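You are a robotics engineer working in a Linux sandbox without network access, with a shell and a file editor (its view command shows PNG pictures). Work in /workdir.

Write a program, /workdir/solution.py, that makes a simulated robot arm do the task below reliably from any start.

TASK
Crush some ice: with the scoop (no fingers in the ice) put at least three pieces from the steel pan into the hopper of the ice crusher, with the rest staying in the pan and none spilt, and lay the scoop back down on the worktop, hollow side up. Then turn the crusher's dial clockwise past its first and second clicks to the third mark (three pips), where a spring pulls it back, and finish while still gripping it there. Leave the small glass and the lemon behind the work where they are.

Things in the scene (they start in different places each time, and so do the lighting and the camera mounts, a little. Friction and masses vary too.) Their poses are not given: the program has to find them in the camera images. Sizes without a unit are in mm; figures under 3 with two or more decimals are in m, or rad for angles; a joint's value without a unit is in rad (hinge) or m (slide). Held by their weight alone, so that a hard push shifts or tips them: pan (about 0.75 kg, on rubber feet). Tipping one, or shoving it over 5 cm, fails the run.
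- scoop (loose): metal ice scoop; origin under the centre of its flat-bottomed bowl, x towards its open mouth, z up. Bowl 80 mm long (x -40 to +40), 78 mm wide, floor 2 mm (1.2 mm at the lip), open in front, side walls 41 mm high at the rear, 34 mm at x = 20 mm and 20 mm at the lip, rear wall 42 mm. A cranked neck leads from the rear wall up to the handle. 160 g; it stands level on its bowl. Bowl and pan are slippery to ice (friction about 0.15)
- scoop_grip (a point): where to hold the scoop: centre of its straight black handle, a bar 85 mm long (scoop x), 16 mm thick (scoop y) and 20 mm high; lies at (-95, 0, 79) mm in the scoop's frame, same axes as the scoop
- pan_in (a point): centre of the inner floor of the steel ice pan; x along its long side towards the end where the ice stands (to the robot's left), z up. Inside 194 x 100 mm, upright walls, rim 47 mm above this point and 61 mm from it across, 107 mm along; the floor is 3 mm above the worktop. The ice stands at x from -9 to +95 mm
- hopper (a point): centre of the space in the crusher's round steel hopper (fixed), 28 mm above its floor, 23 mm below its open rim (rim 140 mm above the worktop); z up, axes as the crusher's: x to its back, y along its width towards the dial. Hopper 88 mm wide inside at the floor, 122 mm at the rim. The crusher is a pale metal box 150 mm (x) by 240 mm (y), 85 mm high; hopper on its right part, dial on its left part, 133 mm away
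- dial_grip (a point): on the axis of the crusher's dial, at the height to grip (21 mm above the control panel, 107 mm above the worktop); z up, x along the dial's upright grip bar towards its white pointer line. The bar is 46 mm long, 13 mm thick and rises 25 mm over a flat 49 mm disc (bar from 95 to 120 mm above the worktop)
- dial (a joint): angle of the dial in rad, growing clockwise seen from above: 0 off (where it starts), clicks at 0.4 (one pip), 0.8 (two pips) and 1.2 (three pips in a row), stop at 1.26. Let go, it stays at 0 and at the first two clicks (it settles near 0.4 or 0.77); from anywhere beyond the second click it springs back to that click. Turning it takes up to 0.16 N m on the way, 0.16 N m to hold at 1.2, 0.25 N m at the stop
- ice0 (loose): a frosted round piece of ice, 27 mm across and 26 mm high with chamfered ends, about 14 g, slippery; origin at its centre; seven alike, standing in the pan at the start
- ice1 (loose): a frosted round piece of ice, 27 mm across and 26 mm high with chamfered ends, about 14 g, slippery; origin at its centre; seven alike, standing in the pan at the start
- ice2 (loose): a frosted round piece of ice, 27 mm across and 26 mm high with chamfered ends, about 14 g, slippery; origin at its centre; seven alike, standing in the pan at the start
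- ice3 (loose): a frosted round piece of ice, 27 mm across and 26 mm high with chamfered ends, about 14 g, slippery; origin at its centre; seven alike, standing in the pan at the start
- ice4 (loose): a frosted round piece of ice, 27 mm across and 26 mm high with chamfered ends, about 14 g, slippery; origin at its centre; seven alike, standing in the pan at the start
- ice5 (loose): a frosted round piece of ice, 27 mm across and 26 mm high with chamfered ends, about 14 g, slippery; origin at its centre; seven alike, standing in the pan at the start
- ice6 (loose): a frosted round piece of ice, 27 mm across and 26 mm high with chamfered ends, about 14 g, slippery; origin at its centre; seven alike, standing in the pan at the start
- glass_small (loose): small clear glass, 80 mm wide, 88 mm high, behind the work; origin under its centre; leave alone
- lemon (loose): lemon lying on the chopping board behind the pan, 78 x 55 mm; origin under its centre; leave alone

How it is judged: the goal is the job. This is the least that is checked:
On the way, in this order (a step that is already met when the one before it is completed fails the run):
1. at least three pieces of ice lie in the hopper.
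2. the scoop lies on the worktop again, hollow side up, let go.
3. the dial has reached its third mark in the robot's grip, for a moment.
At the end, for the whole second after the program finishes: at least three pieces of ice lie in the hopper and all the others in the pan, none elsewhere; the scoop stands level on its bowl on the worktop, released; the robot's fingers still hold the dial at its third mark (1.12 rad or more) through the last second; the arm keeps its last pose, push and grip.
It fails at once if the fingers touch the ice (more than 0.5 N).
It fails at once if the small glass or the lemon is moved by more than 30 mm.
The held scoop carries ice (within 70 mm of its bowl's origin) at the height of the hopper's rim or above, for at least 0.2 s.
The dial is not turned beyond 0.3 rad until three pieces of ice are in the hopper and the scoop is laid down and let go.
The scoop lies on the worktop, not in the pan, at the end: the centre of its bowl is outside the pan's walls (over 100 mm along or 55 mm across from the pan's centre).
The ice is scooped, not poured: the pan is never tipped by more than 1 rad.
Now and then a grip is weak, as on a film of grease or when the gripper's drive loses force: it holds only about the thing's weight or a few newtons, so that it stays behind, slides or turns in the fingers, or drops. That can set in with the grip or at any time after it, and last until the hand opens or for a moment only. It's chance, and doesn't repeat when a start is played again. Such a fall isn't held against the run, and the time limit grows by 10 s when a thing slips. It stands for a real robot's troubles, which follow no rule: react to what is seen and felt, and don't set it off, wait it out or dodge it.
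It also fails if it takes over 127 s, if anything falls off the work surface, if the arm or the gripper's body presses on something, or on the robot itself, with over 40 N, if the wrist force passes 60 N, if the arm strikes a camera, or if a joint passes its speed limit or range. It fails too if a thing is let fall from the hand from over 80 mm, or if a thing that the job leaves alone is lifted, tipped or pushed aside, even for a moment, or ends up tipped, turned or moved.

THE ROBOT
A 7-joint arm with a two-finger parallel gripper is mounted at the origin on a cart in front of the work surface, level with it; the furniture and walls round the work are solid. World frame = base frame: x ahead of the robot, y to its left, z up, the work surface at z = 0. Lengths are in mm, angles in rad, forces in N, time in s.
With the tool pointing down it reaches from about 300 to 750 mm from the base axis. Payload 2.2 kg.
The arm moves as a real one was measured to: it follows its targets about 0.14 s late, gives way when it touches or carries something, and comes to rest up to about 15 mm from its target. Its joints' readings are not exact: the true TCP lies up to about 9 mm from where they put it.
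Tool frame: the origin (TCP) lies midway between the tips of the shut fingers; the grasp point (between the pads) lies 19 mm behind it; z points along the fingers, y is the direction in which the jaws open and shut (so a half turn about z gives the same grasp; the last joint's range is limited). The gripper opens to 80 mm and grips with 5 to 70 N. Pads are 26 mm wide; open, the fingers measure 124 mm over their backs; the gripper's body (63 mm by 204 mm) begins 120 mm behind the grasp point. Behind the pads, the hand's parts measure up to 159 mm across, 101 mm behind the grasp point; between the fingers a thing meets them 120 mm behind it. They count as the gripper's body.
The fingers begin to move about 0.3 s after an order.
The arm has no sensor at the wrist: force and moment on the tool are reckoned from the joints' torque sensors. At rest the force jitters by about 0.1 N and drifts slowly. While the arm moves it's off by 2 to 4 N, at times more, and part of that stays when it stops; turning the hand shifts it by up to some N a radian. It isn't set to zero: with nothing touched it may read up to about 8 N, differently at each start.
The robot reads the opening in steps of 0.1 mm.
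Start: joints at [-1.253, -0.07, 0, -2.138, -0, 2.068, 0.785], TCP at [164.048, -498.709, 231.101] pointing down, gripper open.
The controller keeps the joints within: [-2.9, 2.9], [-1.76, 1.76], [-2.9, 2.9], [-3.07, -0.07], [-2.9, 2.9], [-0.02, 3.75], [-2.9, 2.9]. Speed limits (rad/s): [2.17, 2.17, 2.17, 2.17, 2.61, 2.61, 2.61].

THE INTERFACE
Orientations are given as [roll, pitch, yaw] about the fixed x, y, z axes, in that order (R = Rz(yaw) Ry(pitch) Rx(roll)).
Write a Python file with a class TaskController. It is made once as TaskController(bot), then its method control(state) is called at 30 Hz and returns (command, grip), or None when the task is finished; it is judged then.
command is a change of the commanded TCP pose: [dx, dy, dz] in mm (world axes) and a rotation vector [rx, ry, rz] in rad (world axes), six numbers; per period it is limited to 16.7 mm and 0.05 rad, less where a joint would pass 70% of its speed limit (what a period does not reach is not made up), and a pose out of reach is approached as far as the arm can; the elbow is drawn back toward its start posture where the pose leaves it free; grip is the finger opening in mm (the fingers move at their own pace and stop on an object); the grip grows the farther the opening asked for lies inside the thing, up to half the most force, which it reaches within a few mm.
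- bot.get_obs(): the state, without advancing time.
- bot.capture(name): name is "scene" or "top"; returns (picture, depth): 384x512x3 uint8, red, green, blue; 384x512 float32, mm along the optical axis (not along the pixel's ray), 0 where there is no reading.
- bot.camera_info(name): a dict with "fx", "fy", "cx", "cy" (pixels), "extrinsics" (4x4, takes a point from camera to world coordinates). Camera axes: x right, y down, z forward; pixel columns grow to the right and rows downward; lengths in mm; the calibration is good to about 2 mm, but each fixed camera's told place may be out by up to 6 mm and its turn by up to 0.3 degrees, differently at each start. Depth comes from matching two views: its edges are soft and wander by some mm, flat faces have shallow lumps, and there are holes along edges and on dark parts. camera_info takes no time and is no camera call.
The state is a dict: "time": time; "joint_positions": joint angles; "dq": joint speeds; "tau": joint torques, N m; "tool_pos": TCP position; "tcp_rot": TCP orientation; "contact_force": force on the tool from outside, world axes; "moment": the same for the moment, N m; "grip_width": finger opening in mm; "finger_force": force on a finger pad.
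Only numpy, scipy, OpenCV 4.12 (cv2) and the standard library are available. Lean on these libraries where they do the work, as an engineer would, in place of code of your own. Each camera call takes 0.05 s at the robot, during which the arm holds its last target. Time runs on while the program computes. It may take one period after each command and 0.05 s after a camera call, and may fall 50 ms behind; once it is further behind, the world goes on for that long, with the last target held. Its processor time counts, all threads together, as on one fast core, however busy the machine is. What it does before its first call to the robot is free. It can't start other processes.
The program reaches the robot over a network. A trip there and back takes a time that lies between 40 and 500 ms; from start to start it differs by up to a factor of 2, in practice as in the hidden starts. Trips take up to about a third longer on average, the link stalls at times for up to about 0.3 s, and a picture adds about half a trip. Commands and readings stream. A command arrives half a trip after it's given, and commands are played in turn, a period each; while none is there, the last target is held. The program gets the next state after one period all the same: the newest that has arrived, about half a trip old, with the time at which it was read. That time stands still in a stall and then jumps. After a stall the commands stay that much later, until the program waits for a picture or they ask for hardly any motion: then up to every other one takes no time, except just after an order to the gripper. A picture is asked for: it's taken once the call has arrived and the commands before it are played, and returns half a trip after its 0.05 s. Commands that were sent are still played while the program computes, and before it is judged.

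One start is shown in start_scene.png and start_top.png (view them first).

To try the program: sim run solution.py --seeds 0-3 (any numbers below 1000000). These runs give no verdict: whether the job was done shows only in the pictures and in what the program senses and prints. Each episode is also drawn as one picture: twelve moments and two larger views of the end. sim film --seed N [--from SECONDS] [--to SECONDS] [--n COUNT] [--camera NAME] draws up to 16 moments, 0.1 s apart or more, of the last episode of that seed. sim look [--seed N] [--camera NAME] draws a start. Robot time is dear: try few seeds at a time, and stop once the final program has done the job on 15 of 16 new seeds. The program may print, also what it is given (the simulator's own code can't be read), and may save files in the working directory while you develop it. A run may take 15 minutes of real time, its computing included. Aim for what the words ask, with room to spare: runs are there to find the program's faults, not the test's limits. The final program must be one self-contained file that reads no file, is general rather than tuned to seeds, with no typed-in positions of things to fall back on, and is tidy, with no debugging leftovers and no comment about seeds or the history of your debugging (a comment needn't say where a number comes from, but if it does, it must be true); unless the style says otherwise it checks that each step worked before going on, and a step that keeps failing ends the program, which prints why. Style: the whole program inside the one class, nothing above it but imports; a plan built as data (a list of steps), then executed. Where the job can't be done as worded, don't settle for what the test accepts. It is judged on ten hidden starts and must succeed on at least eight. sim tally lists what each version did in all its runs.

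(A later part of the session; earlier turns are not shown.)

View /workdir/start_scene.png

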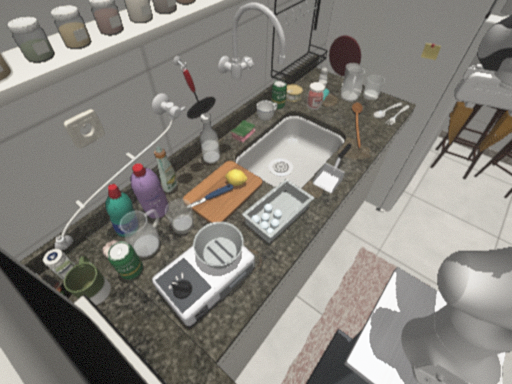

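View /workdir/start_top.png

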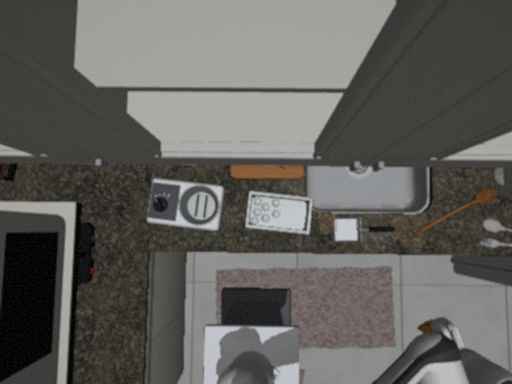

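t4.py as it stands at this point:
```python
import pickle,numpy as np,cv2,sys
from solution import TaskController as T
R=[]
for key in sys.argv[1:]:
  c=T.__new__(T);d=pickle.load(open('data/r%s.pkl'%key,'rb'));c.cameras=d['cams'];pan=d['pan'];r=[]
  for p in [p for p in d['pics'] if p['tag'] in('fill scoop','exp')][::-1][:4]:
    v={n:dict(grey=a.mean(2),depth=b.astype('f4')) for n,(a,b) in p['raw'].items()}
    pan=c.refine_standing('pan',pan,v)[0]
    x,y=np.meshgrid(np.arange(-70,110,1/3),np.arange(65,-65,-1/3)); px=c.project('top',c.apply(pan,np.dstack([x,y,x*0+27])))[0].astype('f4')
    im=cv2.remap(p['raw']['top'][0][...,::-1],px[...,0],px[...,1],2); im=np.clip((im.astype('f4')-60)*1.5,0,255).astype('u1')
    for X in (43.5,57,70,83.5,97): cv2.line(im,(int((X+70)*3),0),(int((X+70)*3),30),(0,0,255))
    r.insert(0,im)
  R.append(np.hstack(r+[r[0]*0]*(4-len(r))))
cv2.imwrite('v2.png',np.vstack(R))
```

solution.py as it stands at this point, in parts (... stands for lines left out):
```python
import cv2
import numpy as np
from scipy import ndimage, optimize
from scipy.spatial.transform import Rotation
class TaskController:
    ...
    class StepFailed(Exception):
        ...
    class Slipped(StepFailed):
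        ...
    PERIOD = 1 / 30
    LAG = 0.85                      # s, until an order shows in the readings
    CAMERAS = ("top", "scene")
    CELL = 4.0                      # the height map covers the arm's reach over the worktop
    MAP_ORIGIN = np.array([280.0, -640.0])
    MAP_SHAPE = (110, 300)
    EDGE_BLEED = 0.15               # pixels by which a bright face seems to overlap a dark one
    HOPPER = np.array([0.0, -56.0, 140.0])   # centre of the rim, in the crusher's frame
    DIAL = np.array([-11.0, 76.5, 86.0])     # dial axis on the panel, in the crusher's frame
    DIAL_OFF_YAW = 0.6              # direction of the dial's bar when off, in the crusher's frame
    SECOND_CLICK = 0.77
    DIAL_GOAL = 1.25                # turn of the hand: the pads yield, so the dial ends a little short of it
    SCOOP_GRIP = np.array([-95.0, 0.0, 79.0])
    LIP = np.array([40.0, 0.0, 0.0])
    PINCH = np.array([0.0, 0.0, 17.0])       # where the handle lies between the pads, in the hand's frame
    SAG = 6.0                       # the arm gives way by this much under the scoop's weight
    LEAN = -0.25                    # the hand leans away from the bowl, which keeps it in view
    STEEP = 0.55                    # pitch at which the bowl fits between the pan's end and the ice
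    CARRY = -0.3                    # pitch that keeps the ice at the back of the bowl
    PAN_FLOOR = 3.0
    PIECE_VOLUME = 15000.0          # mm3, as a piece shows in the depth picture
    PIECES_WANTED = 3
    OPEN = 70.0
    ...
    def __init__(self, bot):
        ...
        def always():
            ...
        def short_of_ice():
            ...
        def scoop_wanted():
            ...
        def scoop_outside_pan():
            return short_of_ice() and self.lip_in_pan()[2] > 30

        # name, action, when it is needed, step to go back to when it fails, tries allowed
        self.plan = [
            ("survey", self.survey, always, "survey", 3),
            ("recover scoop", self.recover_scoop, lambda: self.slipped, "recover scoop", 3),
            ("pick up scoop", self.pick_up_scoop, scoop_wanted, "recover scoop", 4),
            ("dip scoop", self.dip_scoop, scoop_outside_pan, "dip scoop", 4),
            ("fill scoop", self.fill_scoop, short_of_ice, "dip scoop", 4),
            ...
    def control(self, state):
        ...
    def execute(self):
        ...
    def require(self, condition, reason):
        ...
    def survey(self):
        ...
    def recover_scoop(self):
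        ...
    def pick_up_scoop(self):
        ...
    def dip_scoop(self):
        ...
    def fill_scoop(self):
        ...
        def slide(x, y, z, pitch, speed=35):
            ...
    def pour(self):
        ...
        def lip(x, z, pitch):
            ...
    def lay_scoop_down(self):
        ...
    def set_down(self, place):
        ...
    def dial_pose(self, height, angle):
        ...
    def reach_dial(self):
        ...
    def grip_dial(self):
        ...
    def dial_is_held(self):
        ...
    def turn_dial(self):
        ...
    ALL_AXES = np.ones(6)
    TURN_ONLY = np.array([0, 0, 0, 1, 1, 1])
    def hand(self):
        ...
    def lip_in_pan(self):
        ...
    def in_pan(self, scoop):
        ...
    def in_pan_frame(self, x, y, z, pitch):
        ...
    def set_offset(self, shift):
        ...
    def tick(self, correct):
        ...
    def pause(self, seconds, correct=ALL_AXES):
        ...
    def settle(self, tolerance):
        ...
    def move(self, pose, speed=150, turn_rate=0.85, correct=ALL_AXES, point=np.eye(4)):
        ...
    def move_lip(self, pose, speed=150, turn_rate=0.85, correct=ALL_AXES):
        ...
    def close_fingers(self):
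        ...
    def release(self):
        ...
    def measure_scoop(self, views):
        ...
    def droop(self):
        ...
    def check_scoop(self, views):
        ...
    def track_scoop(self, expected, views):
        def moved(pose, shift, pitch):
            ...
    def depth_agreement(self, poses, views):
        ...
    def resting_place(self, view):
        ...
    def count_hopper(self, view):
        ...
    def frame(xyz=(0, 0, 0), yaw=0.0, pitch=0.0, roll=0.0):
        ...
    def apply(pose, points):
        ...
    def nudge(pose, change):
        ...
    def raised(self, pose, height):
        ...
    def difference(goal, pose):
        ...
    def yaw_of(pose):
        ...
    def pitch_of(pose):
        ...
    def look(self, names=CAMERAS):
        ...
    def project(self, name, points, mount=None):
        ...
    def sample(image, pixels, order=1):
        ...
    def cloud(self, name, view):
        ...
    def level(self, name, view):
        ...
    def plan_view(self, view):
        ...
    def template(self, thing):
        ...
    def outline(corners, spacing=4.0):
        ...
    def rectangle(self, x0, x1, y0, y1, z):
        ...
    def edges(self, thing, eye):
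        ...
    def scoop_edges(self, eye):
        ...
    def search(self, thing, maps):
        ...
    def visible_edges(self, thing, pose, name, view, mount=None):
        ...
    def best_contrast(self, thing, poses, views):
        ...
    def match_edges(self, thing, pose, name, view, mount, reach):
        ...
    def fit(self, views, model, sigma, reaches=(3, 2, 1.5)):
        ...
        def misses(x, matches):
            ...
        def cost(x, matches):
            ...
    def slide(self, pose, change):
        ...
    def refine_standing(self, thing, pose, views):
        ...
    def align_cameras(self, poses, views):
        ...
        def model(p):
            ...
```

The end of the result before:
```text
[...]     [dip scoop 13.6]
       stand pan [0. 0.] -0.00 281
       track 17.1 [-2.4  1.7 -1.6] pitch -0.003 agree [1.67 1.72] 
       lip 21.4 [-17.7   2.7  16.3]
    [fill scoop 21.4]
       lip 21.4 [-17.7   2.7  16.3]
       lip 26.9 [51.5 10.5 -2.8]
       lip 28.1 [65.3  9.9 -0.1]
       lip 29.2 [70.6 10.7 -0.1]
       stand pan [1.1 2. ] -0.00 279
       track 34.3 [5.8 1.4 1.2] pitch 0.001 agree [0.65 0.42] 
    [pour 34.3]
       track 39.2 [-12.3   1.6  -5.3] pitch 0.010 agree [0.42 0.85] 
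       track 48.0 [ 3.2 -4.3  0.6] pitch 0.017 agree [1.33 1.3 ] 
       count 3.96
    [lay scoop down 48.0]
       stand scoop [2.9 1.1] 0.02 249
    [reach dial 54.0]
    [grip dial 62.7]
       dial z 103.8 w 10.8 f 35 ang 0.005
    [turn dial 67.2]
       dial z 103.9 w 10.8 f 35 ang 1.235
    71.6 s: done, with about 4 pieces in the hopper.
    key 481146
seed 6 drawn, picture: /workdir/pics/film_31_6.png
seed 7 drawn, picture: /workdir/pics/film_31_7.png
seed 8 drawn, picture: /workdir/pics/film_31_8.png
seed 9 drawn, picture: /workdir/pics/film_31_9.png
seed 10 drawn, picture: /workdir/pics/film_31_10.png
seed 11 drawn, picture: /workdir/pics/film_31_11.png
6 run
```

```bash
cd /workdir; cat > fin.py <<'E'
import pickle,numpy as np,cv2,sys
from solution import TaskController as T
R=[];Q=[]
for key in sys.argv[1:]:
  c=T.__new__(T);d=pickle.load(open('data/r%s.pkl'%key,'rb'));c.cameras=d['cams'];p=d['pics'][-1]
  def crop(p,n,X,w,h,s):
    u,v=c.project(n,X)[0].astype(int); return cv2.resize(p['raw'][n][0][v-h:v+h,u-w:u+w,::-1],None,fx=s,fy=s,interpolation=2),u-w,v-h
  a=crop(p,'top',d['pan'][:3,3]+[0,20,0],130,42,3)[0]; b=crop(p,'scene',c.apply(d['crusher'],c.HOPPER),31,31,4)[0]
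  a=np.hstack([a,cv2.resize(b,(252,252))]); cv2.putText(a,key,(4,14),0,.5,(0,255,255)); R.append(a); r=[]
  for tag in('fill scoop','pour'):
    q=[q for q in d['pics'] if q['tag']==tag and 'seen' in q]
    if not q: r+=[np.zeros((280,280,3),'u1')]*2; continue
    q=q[0]
    for n in c.CAMERAS:
      im,u,v=crop(q,n,c.apply(q['seen'],(-15,0,20)),28,28,5)
      for w in c.visible_edges('scoop',q['seen'],n,dict(depth=q['raw'][n][1].astype('f4')))[1][::2]: cv2.circle(im,(int((w[0]-u+.5)*5),int((w[1]-v+.5)*5)),1,(0,0,255),-1)
      r.append(im)
  Q.append(np.hstack(r))
for L,f in((R,'v.png'),(Q,'v2.png')):
  L+=[L[0]*0]*(len(L)%2); cv2.imwrite(f,np.vstack([np.hstack(L[i:i+2]) for i in range(0,len(L),2)]))
E
python3 fin.py 488009 504939 479100 477830 492840 481146 489891 505809
```

View /workdir/v.png

View /workdir/v2.png

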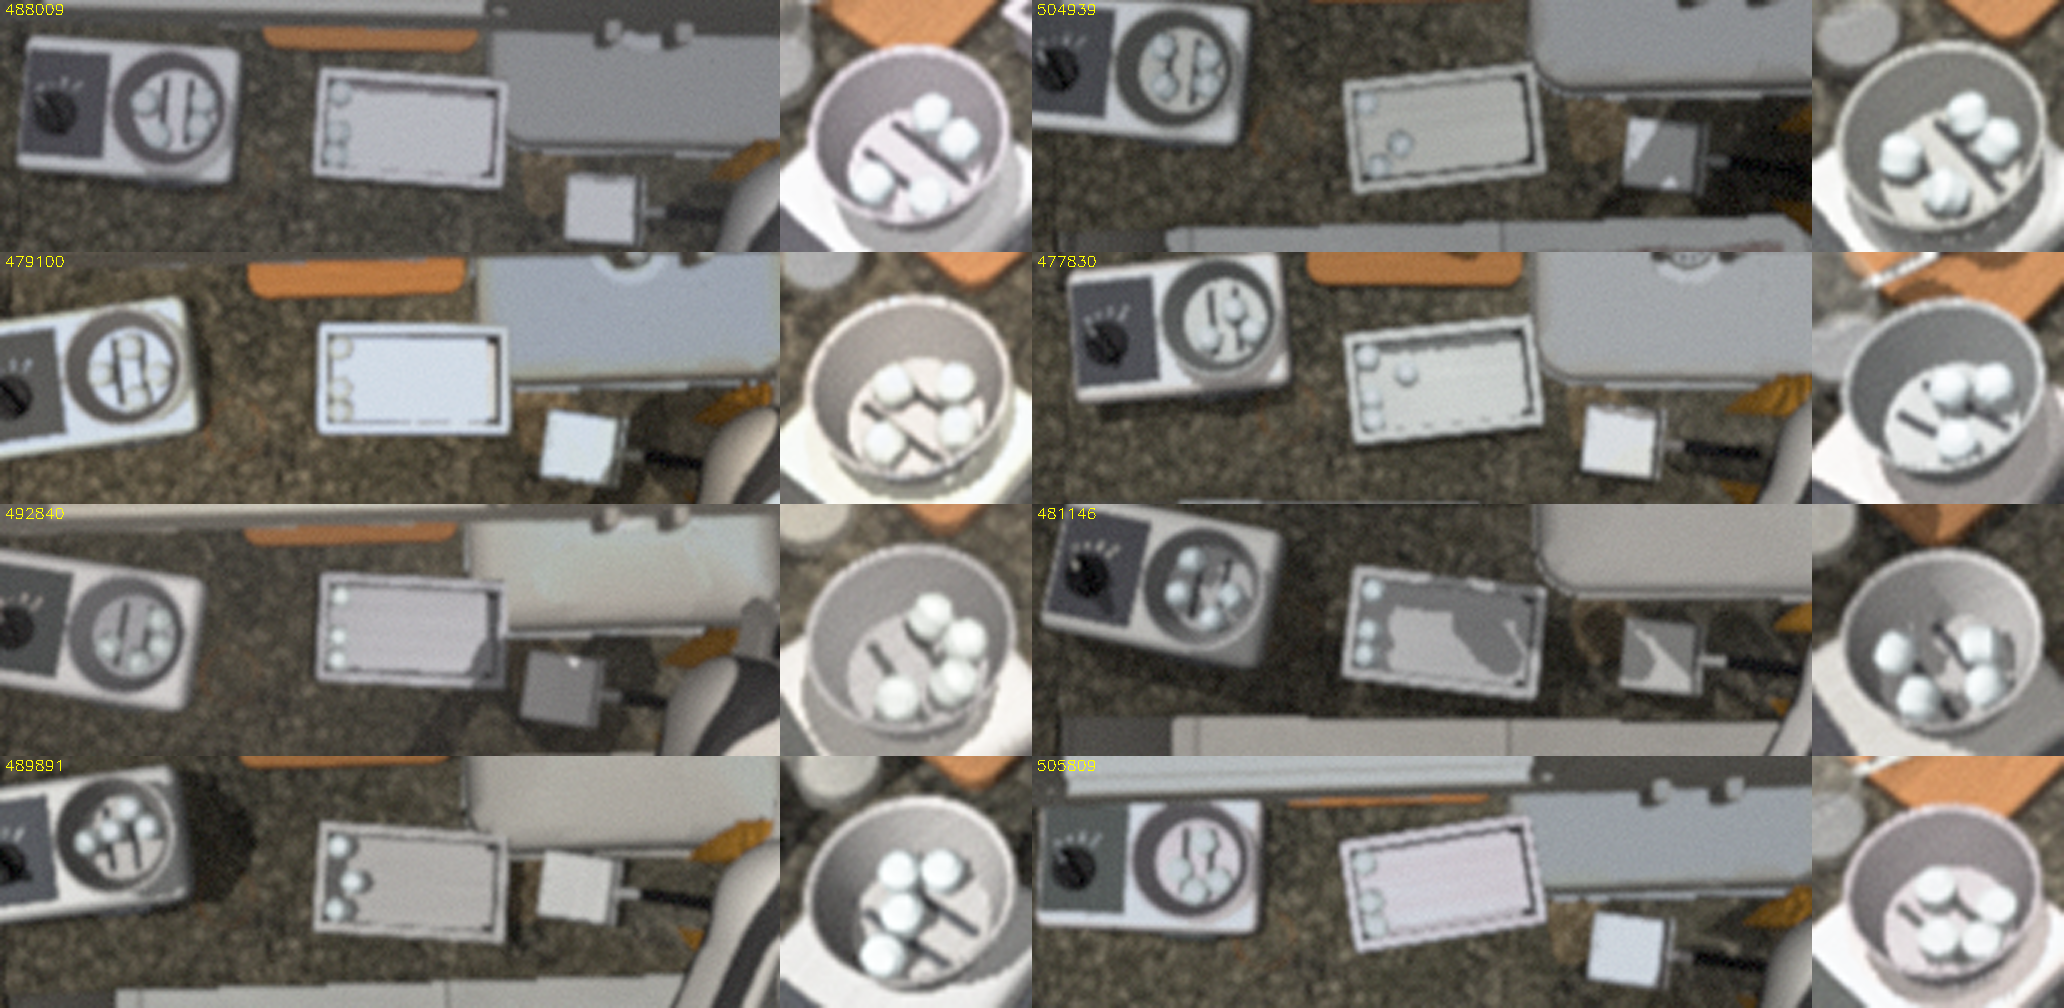

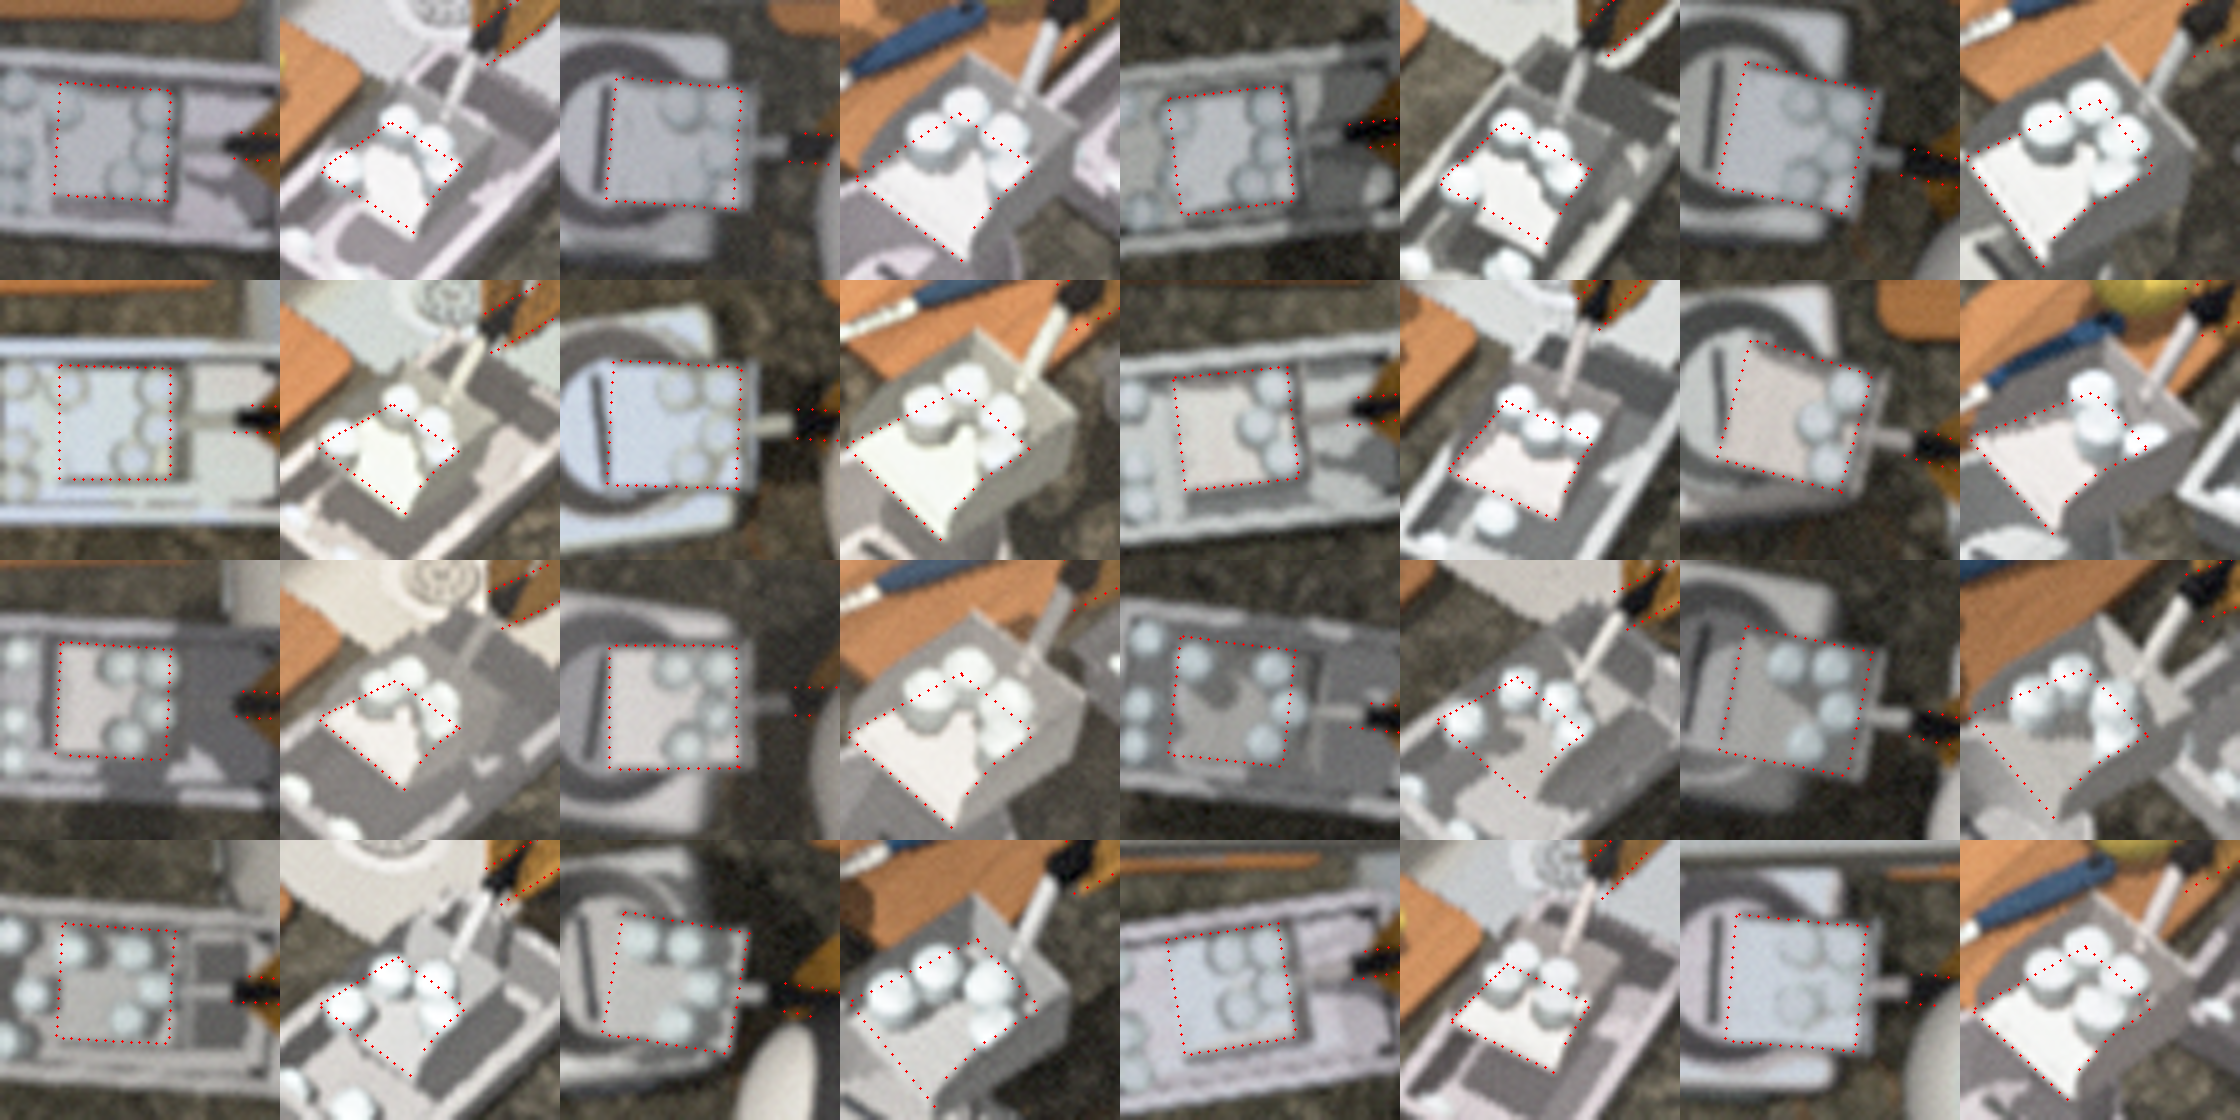

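```bash
cd /workdir; cat > t7.py <<'E'
import pickle,numpy as np,cv2,sys,glob
from scipy import ndimage
from solution import TaskController as T
R=[]
for f in sorted(glob.glob('data/r*.pkl')):
  c=T.__new__(T);d=pickle.load(open(f,'rb'));c.cameras=d['cams']
  ps=[p for p in d['pics'] if p['tag']=='lay scoop down']+[p for p in d['pics'] if p['tag']=='pour'][1:2] or [d['pics'][1]]
  x,y=np.mgrid[-60:61:2,-60:61:2]; r=[]
  for p in ps[:2]:
    px=c.project('scene',c.apply(d['crusher'],c.HOPPER+np.dstack([x,y,x*0-30])))[0]
    a,b=(c.sample(q['raw']['scene'][1].astype('f4'),px,0) for q in(d['pics'][0],p)); ok=(a>0)&(b>0)
    rise=ndimage.gaussian_filter((a-b)*ok,1.5)/(ndimage.gaussian_filter(ok*1.,1.5)+1e-3)
    r.append(cv2.resize(cv2.applyColorMap(((rise+5)*6).clip(0,255).astype('u1'),cv2.COLORMAP_TURBO),(183,183)))
  r+=[r[0]*0]*(2-len(r))
  r.append(cv2.resize(cv2.remap(p['raw']['scene'][0][...,::-1],px[...,0].astype('f4'),px[...,1].astype('f4'),2),(183,183)))
  R.append(np.hstack(r))
R+=[R[0]*0]*(-len(R)%3)
cv2.imwrite('v.png',np.vstack([np.hstack(R[i:i+3]) for i in range(0,len(R),3)]))
E
python3 t7.py
```

View /workdir/v.png

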